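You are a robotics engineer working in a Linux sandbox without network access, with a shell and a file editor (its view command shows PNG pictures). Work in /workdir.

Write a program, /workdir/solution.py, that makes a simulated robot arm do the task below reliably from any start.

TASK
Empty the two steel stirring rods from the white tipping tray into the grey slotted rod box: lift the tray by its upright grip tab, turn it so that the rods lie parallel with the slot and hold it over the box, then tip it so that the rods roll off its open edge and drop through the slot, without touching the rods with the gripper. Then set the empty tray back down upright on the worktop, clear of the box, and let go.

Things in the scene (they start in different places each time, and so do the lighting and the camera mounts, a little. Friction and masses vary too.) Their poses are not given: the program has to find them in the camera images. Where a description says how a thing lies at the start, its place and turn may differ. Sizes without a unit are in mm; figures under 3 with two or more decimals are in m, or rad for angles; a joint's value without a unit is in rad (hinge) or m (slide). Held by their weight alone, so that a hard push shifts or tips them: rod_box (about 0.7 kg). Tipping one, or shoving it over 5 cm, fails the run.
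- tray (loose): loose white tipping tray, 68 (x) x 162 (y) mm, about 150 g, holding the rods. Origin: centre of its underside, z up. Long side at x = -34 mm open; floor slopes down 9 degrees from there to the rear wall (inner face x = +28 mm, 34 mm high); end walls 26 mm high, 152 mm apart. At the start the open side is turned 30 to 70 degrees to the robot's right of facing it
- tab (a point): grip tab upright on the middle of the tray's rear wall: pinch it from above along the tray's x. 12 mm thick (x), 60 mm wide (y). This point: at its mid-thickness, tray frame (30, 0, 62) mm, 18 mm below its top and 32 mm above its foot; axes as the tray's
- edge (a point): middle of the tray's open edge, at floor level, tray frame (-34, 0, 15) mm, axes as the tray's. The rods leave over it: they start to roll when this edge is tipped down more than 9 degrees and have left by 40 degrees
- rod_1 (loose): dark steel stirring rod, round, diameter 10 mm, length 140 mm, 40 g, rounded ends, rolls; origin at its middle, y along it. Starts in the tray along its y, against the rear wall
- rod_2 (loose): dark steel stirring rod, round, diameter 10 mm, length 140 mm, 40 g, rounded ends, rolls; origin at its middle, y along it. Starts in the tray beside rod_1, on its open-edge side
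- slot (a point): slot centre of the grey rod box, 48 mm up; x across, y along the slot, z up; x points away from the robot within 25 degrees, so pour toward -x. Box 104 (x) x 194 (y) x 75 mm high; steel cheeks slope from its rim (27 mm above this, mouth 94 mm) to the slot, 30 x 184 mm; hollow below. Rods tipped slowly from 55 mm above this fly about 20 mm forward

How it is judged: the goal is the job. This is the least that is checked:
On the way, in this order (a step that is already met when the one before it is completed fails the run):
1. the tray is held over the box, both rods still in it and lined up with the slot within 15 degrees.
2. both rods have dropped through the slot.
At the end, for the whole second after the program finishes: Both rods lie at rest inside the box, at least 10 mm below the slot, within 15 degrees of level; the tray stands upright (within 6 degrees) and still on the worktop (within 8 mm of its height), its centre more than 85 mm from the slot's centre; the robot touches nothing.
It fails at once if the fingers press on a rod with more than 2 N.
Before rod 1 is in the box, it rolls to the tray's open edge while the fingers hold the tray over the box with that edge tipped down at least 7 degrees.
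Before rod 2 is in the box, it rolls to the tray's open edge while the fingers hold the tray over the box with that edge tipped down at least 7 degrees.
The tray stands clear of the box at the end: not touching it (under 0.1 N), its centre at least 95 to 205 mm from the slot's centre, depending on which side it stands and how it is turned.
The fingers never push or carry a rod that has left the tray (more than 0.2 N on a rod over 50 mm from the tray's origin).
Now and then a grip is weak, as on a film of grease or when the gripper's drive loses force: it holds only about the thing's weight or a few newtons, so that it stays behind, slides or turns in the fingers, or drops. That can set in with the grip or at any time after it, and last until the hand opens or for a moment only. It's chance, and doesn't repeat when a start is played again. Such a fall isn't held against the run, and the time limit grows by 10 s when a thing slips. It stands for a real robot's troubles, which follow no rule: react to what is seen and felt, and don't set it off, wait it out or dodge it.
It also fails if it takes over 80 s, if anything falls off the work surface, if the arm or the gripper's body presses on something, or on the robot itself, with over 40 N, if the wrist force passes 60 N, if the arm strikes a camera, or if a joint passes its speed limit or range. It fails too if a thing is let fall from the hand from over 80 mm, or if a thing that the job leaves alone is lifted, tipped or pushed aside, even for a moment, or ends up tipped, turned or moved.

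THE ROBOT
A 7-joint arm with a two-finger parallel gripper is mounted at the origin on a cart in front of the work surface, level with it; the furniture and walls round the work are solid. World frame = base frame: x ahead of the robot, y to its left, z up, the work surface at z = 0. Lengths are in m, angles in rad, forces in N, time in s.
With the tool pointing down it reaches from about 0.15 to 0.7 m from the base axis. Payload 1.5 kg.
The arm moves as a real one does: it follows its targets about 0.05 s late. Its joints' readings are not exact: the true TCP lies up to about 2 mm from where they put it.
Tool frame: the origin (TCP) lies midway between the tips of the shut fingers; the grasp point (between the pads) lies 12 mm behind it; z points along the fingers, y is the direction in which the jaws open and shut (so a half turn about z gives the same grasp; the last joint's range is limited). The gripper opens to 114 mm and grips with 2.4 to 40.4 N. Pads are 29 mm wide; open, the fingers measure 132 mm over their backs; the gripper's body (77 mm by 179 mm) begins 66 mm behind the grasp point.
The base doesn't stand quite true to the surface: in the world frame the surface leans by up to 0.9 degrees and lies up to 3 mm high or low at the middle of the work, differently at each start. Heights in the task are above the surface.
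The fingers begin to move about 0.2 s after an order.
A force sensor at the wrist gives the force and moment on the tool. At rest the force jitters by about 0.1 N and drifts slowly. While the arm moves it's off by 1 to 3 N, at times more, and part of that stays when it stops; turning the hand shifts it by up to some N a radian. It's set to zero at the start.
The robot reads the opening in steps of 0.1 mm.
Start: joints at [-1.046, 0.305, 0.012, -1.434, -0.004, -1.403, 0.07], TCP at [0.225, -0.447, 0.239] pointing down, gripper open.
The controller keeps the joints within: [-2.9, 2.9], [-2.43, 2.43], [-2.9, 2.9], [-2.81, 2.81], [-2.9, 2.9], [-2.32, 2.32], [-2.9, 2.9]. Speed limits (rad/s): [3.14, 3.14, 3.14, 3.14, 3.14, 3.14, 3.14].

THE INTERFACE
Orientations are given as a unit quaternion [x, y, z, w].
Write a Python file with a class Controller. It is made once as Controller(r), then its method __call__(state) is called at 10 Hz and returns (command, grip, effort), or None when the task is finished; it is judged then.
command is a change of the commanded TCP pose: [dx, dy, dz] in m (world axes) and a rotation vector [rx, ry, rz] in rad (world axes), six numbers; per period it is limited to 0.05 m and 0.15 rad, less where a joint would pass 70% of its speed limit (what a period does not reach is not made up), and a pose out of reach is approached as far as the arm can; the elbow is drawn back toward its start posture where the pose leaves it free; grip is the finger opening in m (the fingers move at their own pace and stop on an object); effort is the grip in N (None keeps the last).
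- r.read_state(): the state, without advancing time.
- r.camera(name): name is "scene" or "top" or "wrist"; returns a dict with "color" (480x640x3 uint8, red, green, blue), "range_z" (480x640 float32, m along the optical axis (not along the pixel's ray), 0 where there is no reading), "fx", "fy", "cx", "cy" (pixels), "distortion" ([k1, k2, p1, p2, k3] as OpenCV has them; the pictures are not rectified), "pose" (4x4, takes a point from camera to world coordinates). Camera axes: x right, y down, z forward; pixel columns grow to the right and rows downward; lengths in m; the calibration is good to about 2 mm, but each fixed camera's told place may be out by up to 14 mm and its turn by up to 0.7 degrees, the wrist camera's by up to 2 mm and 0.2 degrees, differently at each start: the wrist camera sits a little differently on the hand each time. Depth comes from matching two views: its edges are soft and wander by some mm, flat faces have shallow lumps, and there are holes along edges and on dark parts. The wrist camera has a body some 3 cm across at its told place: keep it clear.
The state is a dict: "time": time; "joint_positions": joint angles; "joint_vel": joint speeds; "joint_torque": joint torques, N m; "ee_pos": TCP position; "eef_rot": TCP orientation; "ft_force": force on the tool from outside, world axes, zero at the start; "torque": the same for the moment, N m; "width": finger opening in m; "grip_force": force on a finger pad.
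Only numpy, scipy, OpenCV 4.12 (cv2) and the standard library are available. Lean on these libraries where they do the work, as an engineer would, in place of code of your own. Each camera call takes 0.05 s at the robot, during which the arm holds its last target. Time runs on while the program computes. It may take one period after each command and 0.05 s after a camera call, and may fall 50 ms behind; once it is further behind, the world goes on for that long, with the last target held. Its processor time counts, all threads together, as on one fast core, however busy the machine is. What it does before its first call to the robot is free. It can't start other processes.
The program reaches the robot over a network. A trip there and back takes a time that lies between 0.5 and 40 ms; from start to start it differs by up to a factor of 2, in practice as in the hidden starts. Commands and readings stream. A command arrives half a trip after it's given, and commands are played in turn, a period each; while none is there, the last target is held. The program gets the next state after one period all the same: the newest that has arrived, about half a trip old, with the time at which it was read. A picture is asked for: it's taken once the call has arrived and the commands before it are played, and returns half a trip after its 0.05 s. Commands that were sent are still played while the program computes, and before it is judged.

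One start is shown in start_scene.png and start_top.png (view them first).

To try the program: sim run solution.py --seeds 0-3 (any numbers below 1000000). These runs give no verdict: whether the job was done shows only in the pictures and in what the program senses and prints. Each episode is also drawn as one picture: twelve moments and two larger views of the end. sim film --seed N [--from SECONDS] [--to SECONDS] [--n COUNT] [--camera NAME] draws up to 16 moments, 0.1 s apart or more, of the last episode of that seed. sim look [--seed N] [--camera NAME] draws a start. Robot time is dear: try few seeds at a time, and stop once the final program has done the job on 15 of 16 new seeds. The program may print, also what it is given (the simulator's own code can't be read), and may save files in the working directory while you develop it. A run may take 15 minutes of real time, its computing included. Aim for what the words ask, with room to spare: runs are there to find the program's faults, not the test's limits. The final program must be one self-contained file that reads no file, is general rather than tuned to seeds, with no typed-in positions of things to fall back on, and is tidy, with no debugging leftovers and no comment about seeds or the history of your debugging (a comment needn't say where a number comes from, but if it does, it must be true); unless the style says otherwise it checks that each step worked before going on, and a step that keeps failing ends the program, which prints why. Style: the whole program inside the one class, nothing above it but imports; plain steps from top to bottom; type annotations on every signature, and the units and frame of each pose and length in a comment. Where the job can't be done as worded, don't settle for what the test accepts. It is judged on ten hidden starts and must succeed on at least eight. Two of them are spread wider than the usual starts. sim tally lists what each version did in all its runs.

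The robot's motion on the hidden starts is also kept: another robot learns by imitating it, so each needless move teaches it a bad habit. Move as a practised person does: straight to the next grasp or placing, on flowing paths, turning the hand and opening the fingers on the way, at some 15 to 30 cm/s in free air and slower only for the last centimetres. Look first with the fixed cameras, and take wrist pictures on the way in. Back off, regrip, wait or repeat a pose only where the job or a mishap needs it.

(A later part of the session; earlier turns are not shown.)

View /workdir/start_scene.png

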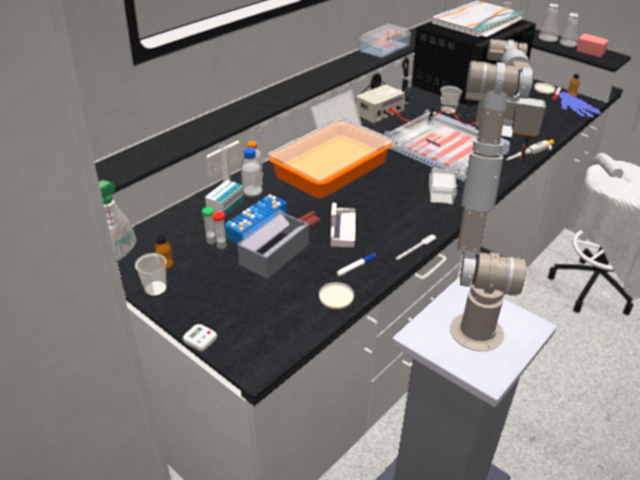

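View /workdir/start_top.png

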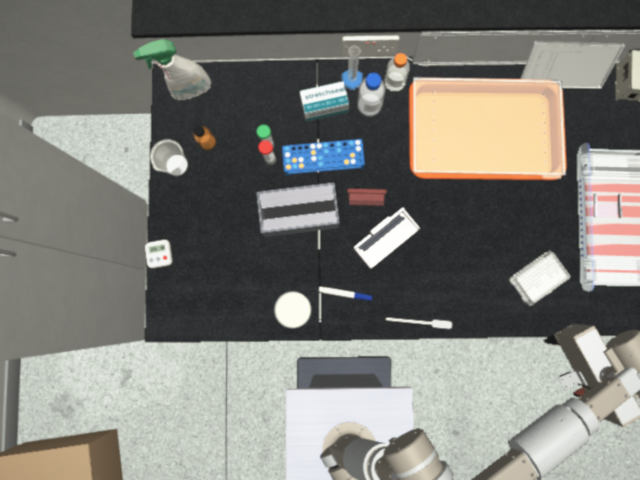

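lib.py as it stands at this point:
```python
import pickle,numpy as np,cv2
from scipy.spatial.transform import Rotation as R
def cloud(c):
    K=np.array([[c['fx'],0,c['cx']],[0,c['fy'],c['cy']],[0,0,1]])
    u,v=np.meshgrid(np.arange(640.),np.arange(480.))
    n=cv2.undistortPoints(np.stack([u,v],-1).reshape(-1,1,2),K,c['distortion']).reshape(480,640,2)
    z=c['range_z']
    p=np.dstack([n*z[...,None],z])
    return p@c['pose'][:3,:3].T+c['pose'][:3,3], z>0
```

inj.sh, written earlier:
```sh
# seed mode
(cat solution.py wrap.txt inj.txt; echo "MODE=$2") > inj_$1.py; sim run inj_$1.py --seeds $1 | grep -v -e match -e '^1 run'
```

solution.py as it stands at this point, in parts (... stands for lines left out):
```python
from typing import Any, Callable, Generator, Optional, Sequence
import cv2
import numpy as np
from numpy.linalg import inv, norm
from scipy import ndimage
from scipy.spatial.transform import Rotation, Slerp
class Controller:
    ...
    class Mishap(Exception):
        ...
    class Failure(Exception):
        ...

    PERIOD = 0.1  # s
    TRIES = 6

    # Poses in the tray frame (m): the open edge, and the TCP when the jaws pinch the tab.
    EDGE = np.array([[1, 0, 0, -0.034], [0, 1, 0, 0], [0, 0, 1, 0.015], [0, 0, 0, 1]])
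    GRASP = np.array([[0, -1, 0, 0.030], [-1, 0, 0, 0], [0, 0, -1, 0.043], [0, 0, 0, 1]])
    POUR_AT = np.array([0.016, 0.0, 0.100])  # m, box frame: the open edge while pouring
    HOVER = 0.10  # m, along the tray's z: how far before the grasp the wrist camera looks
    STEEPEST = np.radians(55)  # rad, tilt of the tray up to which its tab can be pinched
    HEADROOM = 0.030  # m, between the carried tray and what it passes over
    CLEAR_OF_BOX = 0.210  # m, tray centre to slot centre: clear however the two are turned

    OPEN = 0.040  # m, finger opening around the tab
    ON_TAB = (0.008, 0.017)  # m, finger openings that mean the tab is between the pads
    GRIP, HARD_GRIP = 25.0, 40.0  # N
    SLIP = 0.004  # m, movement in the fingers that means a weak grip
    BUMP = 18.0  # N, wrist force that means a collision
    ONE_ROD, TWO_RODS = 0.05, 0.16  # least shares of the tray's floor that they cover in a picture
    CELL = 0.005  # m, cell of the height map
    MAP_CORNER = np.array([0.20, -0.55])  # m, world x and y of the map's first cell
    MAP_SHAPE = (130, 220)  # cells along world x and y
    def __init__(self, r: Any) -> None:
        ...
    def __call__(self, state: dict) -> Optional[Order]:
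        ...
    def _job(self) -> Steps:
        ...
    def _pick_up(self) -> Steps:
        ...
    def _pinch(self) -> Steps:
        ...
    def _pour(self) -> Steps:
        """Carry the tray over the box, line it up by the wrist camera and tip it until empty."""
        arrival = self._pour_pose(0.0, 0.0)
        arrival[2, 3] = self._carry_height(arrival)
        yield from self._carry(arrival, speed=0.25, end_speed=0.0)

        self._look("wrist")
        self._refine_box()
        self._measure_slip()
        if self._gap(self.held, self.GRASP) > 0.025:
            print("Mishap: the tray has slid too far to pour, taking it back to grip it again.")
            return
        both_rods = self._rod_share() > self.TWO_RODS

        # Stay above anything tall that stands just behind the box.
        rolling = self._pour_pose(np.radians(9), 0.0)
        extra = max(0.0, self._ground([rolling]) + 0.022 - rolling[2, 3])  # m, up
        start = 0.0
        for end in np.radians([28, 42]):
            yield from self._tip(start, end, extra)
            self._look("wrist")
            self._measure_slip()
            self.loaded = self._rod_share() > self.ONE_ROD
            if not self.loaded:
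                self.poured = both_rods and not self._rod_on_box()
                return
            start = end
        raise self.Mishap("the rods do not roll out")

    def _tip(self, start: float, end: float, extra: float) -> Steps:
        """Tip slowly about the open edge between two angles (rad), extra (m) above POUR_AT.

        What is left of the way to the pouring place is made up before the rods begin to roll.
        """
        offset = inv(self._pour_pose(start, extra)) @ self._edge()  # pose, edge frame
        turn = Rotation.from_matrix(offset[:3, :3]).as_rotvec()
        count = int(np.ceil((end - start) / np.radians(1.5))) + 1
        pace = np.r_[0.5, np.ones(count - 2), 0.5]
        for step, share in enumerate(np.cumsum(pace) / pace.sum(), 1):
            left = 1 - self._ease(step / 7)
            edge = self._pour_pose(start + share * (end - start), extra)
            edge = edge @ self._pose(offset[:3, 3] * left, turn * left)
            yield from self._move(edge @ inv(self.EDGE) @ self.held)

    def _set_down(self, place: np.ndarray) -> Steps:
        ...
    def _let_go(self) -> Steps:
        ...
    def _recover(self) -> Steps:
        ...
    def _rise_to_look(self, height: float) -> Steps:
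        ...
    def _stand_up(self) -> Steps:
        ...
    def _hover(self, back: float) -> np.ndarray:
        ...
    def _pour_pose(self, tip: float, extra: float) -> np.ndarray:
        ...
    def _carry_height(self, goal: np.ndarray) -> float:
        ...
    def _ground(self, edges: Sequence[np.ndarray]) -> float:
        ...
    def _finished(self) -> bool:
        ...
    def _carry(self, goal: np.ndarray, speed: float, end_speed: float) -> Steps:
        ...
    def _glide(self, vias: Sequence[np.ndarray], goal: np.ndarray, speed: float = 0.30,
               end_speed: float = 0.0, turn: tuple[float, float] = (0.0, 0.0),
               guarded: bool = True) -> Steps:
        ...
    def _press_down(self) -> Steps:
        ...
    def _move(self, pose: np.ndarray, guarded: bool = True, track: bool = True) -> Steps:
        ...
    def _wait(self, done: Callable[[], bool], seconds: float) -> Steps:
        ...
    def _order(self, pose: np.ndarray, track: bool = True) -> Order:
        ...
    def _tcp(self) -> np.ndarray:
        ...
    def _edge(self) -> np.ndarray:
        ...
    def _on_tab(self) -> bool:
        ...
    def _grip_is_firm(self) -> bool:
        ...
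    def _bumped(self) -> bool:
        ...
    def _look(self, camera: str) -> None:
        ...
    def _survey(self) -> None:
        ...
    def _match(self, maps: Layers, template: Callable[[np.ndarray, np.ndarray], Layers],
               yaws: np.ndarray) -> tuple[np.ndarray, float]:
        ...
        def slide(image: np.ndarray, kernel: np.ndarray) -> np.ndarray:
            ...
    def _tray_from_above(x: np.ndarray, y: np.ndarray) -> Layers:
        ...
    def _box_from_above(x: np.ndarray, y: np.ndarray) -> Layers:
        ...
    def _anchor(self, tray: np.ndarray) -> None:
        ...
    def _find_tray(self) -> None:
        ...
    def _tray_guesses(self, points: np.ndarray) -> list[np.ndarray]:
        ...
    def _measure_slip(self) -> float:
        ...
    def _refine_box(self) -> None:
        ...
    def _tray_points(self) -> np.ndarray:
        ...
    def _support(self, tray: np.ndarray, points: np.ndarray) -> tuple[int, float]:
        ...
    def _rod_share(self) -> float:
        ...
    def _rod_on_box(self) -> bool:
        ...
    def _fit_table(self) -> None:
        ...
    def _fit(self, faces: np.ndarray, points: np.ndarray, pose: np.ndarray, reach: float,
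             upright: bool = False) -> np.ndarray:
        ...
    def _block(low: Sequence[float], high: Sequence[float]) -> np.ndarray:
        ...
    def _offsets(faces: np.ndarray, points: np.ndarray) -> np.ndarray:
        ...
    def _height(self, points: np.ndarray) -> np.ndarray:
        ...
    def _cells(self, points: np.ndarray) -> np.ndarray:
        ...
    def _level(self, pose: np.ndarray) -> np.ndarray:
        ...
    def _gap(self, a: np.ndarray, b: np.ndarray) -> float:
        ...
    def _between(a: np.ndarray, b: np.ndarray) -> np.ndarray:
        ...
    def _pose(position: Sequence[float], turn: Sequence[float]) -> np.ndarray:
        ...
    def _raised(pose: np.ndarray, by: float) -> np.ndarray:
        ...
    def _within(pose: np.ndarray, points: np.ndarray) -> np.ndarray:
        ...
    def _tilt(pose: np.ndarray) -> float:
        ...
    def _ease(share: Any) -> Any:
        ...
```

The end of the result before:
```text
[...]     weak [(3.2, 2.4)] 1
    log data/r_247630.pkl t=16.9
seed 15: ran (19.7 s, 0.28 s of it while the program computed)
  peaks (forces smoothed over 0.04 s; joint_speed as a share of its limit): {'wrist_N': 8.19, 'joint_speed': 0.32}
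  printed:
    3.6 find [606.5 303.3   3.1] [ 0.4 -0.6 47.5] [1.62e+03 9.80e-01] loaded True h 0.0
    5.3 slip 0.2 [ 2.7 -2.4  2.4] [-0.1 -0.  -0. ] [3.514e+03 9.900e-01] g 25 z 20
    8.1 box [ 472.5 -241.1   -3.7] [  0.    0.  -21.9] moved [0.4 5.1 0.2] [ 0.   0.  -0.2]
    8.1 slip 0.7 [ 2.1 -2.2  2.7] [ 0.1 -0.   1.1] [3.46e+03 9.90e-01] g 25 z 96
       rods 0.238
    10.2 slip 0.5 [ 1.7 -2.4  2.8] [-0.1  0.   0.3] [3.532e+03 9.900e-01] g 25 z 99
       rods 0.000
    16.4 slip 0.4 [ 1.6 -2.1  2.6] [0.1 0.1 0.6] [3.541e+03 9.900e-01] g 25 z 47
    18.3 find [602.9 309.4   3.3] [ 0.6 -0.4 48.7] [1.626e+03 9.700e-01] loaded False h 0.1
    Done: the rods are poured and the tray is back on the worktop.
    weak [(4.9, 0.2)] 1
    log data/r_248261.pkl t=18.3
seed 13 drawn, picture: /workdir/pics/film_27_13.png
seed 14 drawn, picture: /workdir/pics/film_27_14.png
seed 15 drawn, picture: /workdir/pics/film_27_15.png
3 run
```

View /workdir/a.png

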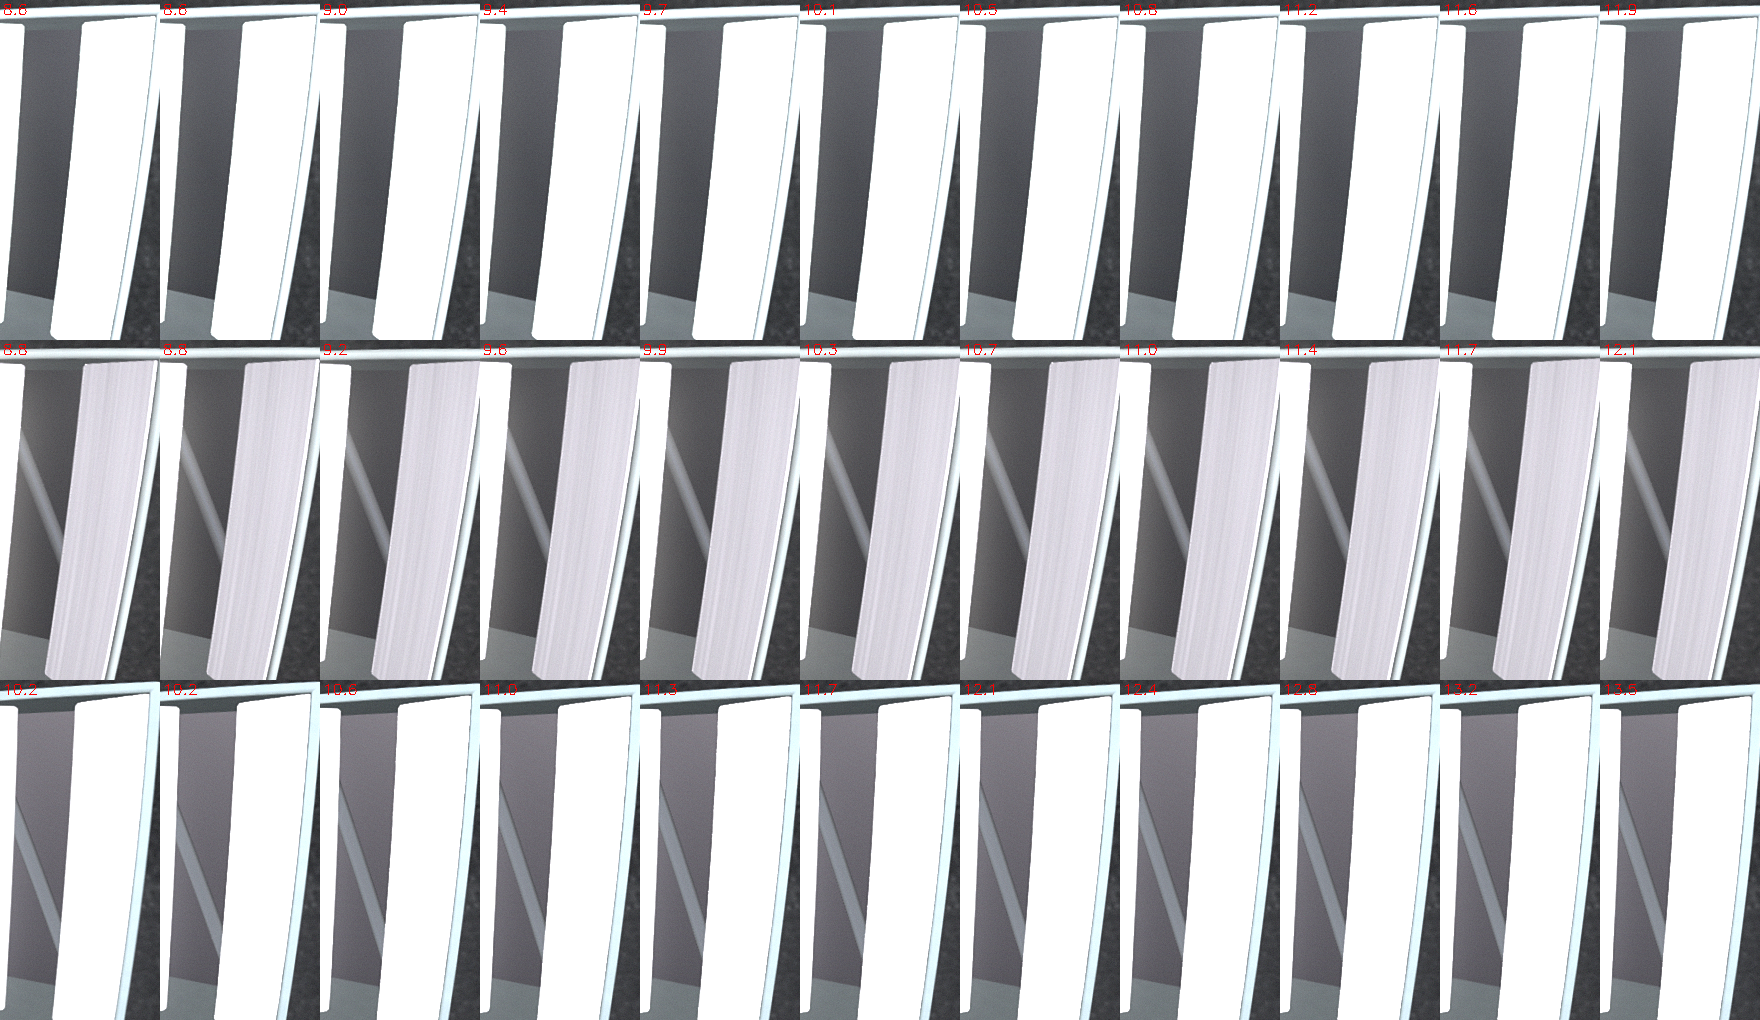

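```bash
cd /workdir; sim film --seed 14 --from 7.9 --to 8.4 --n 6 --camera wrist; sim film --seed 15 --from 9.3 --to 9.8 --n 6 --camera wrist; sim film --seed 13 --from 7.7 --to 8.2 --n 6 --camera wrist; python3 -c "
import cv2,glob,numpy as np
f=[glob.glob('pics/part_*_%d.png'%k)[0] for k in (13,14,15)]
ims=[cv2.imread(x) for x in f];print([i.shape for i in ims]);cv2.imwrite('a.png',np.vstack(ims))"
```

View /workdir/a.png

```text
picture: /workdir/pics/part_3_14.png
picture: /workdir/pics/part_4_15.png
picture: /workdir/pics/part_5_13.png
[(600, 1200, 3), (600, 1200, 3), (600, 1200, 3)]
```

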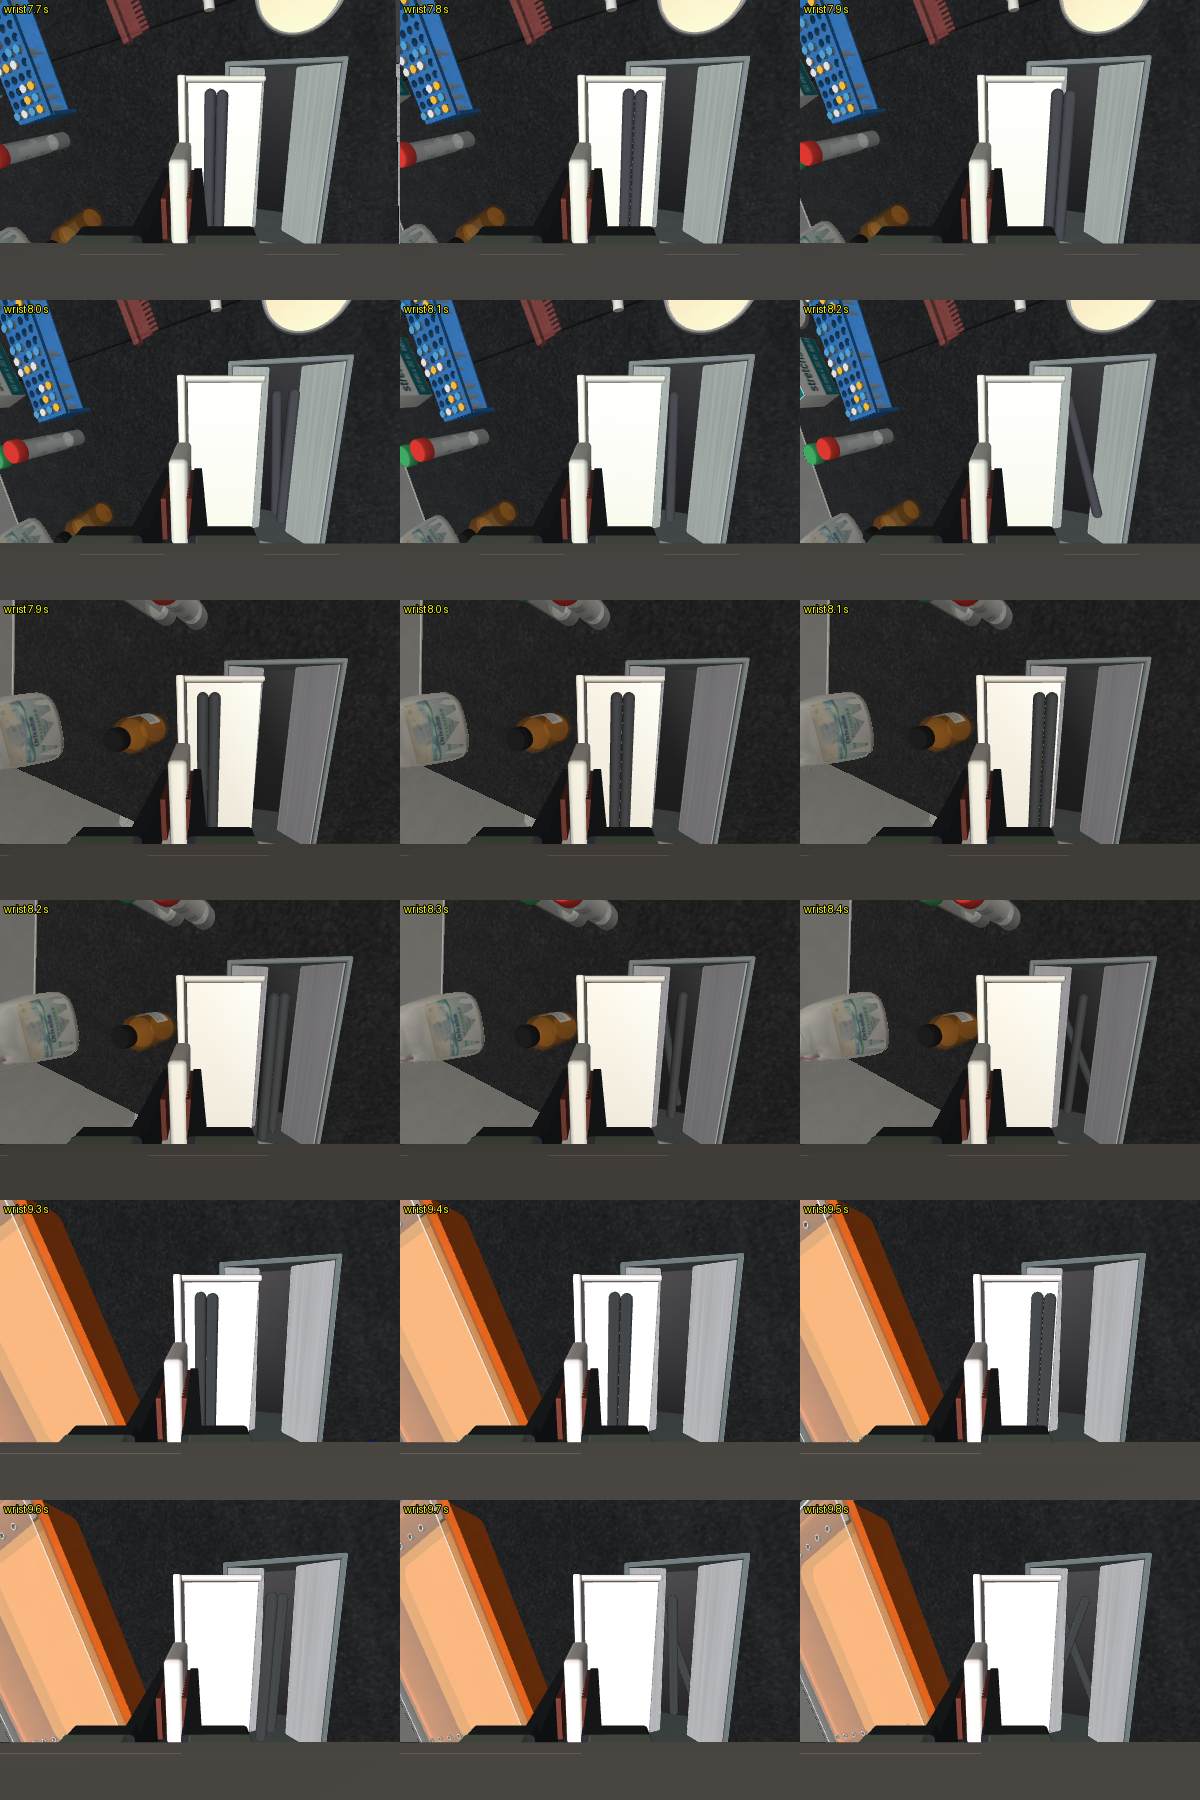

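```bash
cd /workdir; python3 - <<'E'
s=open('solution.py').read()
def rep(a,b):
    global s
    assert s.count(a)==1,a
    s=s.replace(a,b)
rep("[0.016, 0.0, 0.100])  # m, box frame: the open edge while pouring","[0.024, 0.0, 0.098])  # m, box frame: the open edge while pouring\n    TIP_RATE = np.radians(11)  # rad/s")
rep("(end - start) / np.radians(1.5)","(end - start) / (self.TIP_RATE * self.PERIOD)")
rep("np.radians([28, 42])","np.radians([23, 42])")
rep("""        arrival = self._pour_pose(0.0, 0.0)
""","""        arrival = self.box @ self._pose((0.015, 0, 0), (0, 0, 0))  # edge pose: level, over the slot's lip
""")
open('solution.py','w').write(s)
E
cat solution.py wrap.txt > dev.py; rm data/r_* pics/part*; sim run dev.py --seeds 13-15 | grep -e seed -e box -e Done -e Mis -e Stop -e weak
```

```text
seed 13: ran (14.31 s, 0.25 s of it while the program computed)
    6.5 box [404.2 251.    3.7] [  0.   0. -11.] moved [ 3.7 -8.   0.9] [0.  0.  0.3]
    Done: the rods are poured and the tray is back on the worktop.
    weak [(3.5, 6.5)] 1
seed 14: ran (14.92 s, 0.25 s of it while the program computed)
    6.7 box [602.7 317.4   1.6] [ 0.   0.  17.1] moved [ -2.2 -11.2   0.5] [0. 0. 0.]
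    Done: the rods are poured and the tray is back on the worktop.
    weak [(3.2, 2.0)] 1
seed 15: ran (16.03 s, 0.26 s of it while the program computed)
    8.1 box [ 472.9 -241.    -4. ] [  0.    0.  -21.9] moved [ 0.3  5.4 -0.1] [ 0.   0.  -0.3]
    Done: the rods are poured and the tray is back on the worktop.
    weak [(4.8, 0.3)] 1
seed 13 drawn, picture: /workdir/pics/film_30_13.png
seed 14 drawn, picture: /workdir/pics/film_30_14.png
seed 15 drawn, picture: /workdir/pics/film_30_15.png
```

```bash
cd /workdir; sim film --seed 14 --from 8.4 --to 9.1 --n 8 --camera wrist; sim film --seed 15 --from 9.7 --to 10.4 --n 8 --camera wrist; sim film --seed 13 --from 8.1 --to 8.8 --n 8 --camera wrist; python3 -c "
import cv2,glob,numpy as np
f=[glob.glob('pics/part_*_%d.png'%k)[0] for k in (13,14,15)]
ims=[cv2.imread(x) for x in f];print([i.shape for i in ims]);cv2.imwrite('a.png',cv2.resize(np.vstack(ims),None,fx=1.4,fy=1.4))"
```

View /workdir/a.png

```text
picture: /workdir/pics/part_0_14.png
picture: /workdir/pics/part_1_15.png
picture: /workdir/pics/part_2_13.png
[(900, 1200, 3), (900, 1200, 3), (900, 1200, 3)]
```

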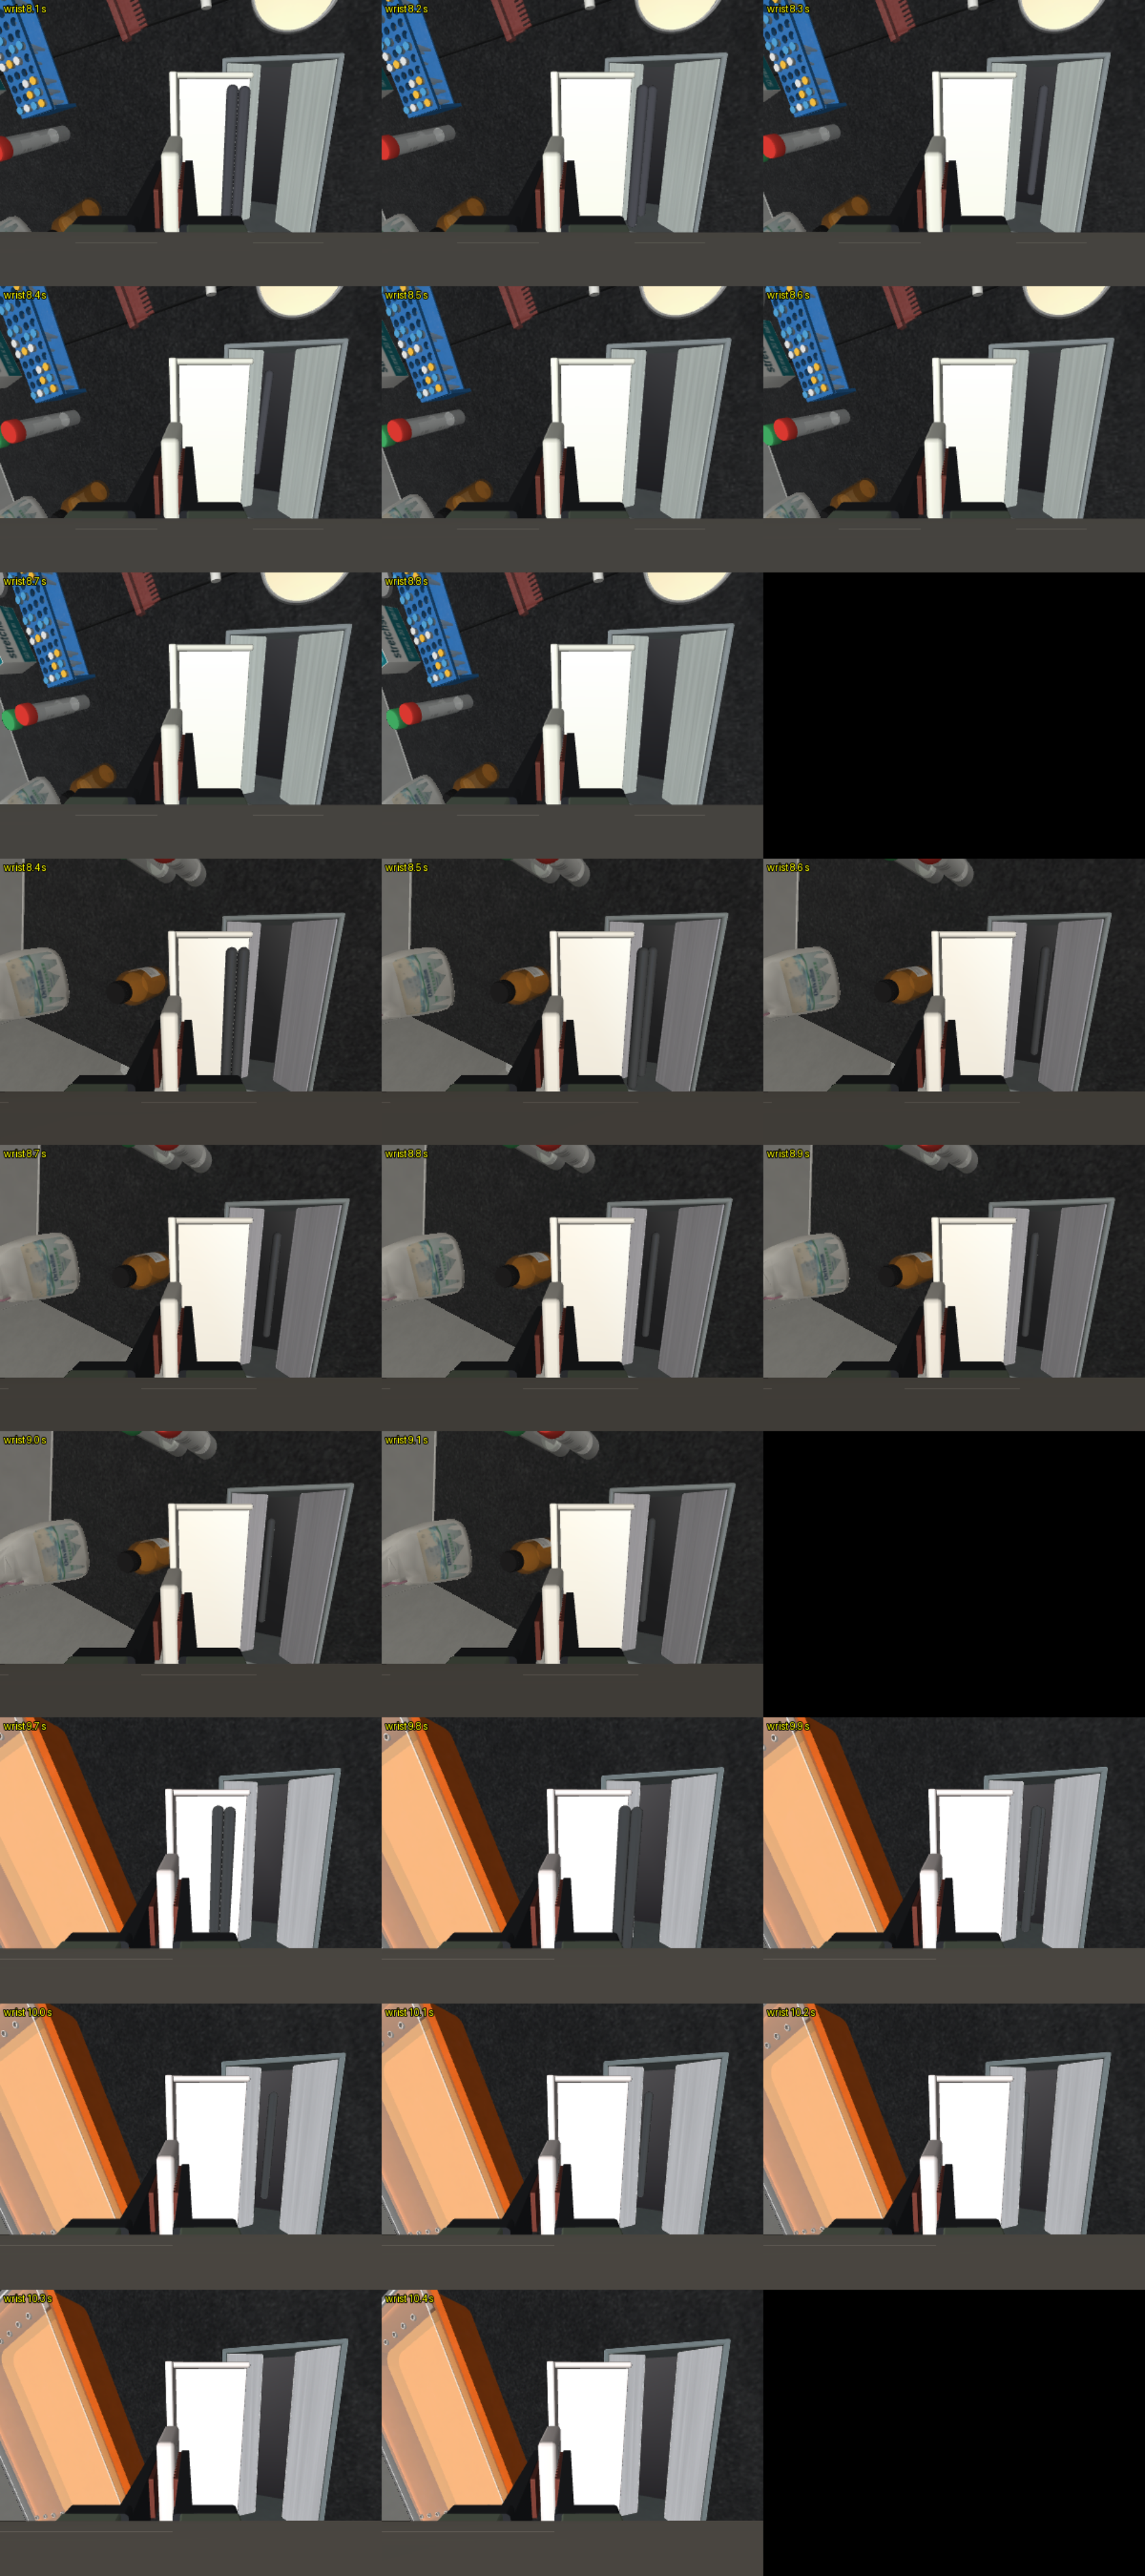

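```bash
cd /workdir; rm data/r_*; cat solution.py wrap.txt rest.txt > rest.py; sim run rest.py --seeds 14-16 | grep -e Done -e Mis -e Stop -e weak; python3 - <<'E'
import sys;sys.path.insert(0,'/workdir')
from lib import *
import glob
rows=[]
for f in sorted(glob.glob('data/r_*')):
    log,shots=pickle.load(open(f,'rb'))
    row=[]
    for n,t,c,s in shots[5:16]:
        im=np.clip(c['color'][50:390,440:600,::-1]*2.,0,255).astype(np.uint8).copy();cv2.putText(im,'%.1f'%t,(2,14),0,.5,(0,0,255));row.append(im)
    rows.append(np.hstack(row))
cv2.imwrite('a.png',np.vstack(rows))
E
bash inj.sh 17 "('lift',1,'weak',100)";  bash inj.sh 18 "('carry',0,'open',2)"
```

View /workdir/a.png

```text
    Done: the rods are poured and the tray is back on the worktop.
    weak [(3.2, 1.5)] 1
    Done: the rods are poured and the tray is back on the worktop.
    weak [(4.8, 0.3)] 1
    Done: the rods are poured and the tray is back on the worktop.
    weak [(3.2, 5.9)] 1
seed 17: ran (19.79 s, 0.26 s of it while the program computed)
  peaks (forces smoothed over 0.04 s; joint_speed as a share of its limit): {'wrist_N': 6.36, 'joint_speed': 0.22}
  printed:
    3.3 find [510.6 250.9   4.8] [ 0.3 -0.9 57.2] [1.587e+03 9.700e-01] loaded True h 0.1
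    4.6 INJECT ('lift', 1, 'weak', 100)
    4.9 slip 2.7 [ 2.3 -1.6 -0.5] [-0.1 -1.  -0.2] [3.324e+03 9.900e-01] g 2 z 20
    Mishap: the grip is weak, setting the tray down to grip it again.
    6.8 find [511.4 249.3   4.8] [ 0.3 -0.9 57.1] [1.543e+03 9.600e-01] loaded True h 0.1
    6.8 find [511.2 248.5   4.8] [ 0.4 -0.5 57.5] [1.525e+03 9.700e-01] loaded True h 0.1
    8.6 slip 1.4 [1.6 0.4 2.4] [-0.1 -0.2  0.1] [3.398e+03 9.900e-01] g 25 z 21
    11.6 box [ 557.8 -344.6   -2.2] [ 0.  0. -7.] moved [ 3.2  0.3 -1.8] [ 0.   0.  -1.3]
    11.6 slip 1.9 [ 1.7 -1.4  2.2] [-0.2 -0.1 -0.3] [3.334e+03 9.900e-01] g 25 z 99
       rods 0.242
    13.8 slip 0.7 [-0.1 -1.3  2.5] [0. 0. 1.] [3.341e+03 9.900e-01] g 25 z 99
       rods 0.001
    16.6 slip 1.5 [0.8 0.4 2.4] [-0.1 -0.1  0.5] [3.346e+03 9.800e-01] g 25 z 48
    18.4 find [510.  251.6   4.8] [ 0.3 -0.6 56.6] [1.595e+03 9.800e-01] loaded False h 0.1
    Done: the rods are poured and the tray is back on the worktop.
    weak [(4.5, 4.8), (4.7, 2.4), (4.8, 2.4), (4.9, 2.4), (5.1, 2.4), (5.2, 2.4)] 10
    log data/r_247685.pkl t=18.4
seed 17 drawn, picture: /workdir/pics/film_34_17.png
seed 18: ran (17.95 s, 0.38 s of it while the program computed)
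  peaks (forces smoothed over 0.04 s; joint_speed as a share of its limit): {'wrist_N': 8.47, 'joint_speed': 0.57}
  printed:
    2.1 find [ 426.2 -126.4    3.4] [-0.3 -0.4 47.6] [1.622e+03 9.800e-01] loaded True h -0.3
    3.6 slip 0.2 [ 0.7 -2.3  3.3] [-0.3 -0.1  0.2] [3.616e+03 9.900e-01] g 25 z 23
    3.6 INJECT ('carry', 0, 'open', 2)
    Mishap: the tray slipped out of the fingers.
       rods 0.071
    5.8 find [ 436.7 -124.4    3.7] [-0.2 -0.4 47.3] [1.142e+03 9.900e-01] loaded True h -0.2
    6.5 find [ 437.1 -124.3    3.5] [-0.3 -0.4 47.1] [1.422e+03 9.800e-01] loaded True h -0.4
    8.2 slip 0.3 [ 0.1 -1.6  2.2] [-0.2  0.2  0.8] [3.568e+03 9.900e-01] g 25 z 21
    10.4 box [529.3 173.4   5.5] [  0.    0.  -19.7] moved [ -0.5 -12.8  -0.4] [ 0.   0.  -0.7]
    10.4 slip 0.7 [-0.  -2.3  2. ] [-0.2  0.2  0.7] [3.528e+03 9.900e-01] g 25 z 108
       rods 0.092
    12.7 slip 0.3 [-1.4 -2.4  2.3] [-0.   0.4  1.4] [3.423e+03 9.900e-01] g 25 z 102
       rods 0.000
    14.8 slip 0.9 [-0.7 -1.4  2.3] [-0.   0.3  1.1] [3.453e+03 9.900e-01] g 25 z 49
    16.5 find [ 425.5 -122.9    3.5] [-0.2 -0.5 47. ] [1.598e+03 9.800e-01] loaded False h -0.2
    Stopped: the empty tray is on the worktop, but not both rods were seen to go in.
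    weak [(3.2, 0.3), (7.8, 0.5)] 2
    log data/r_247687.pkl t=16.5
seed 18 drawn, picture: /workdir/pics/film_35_18.png
```

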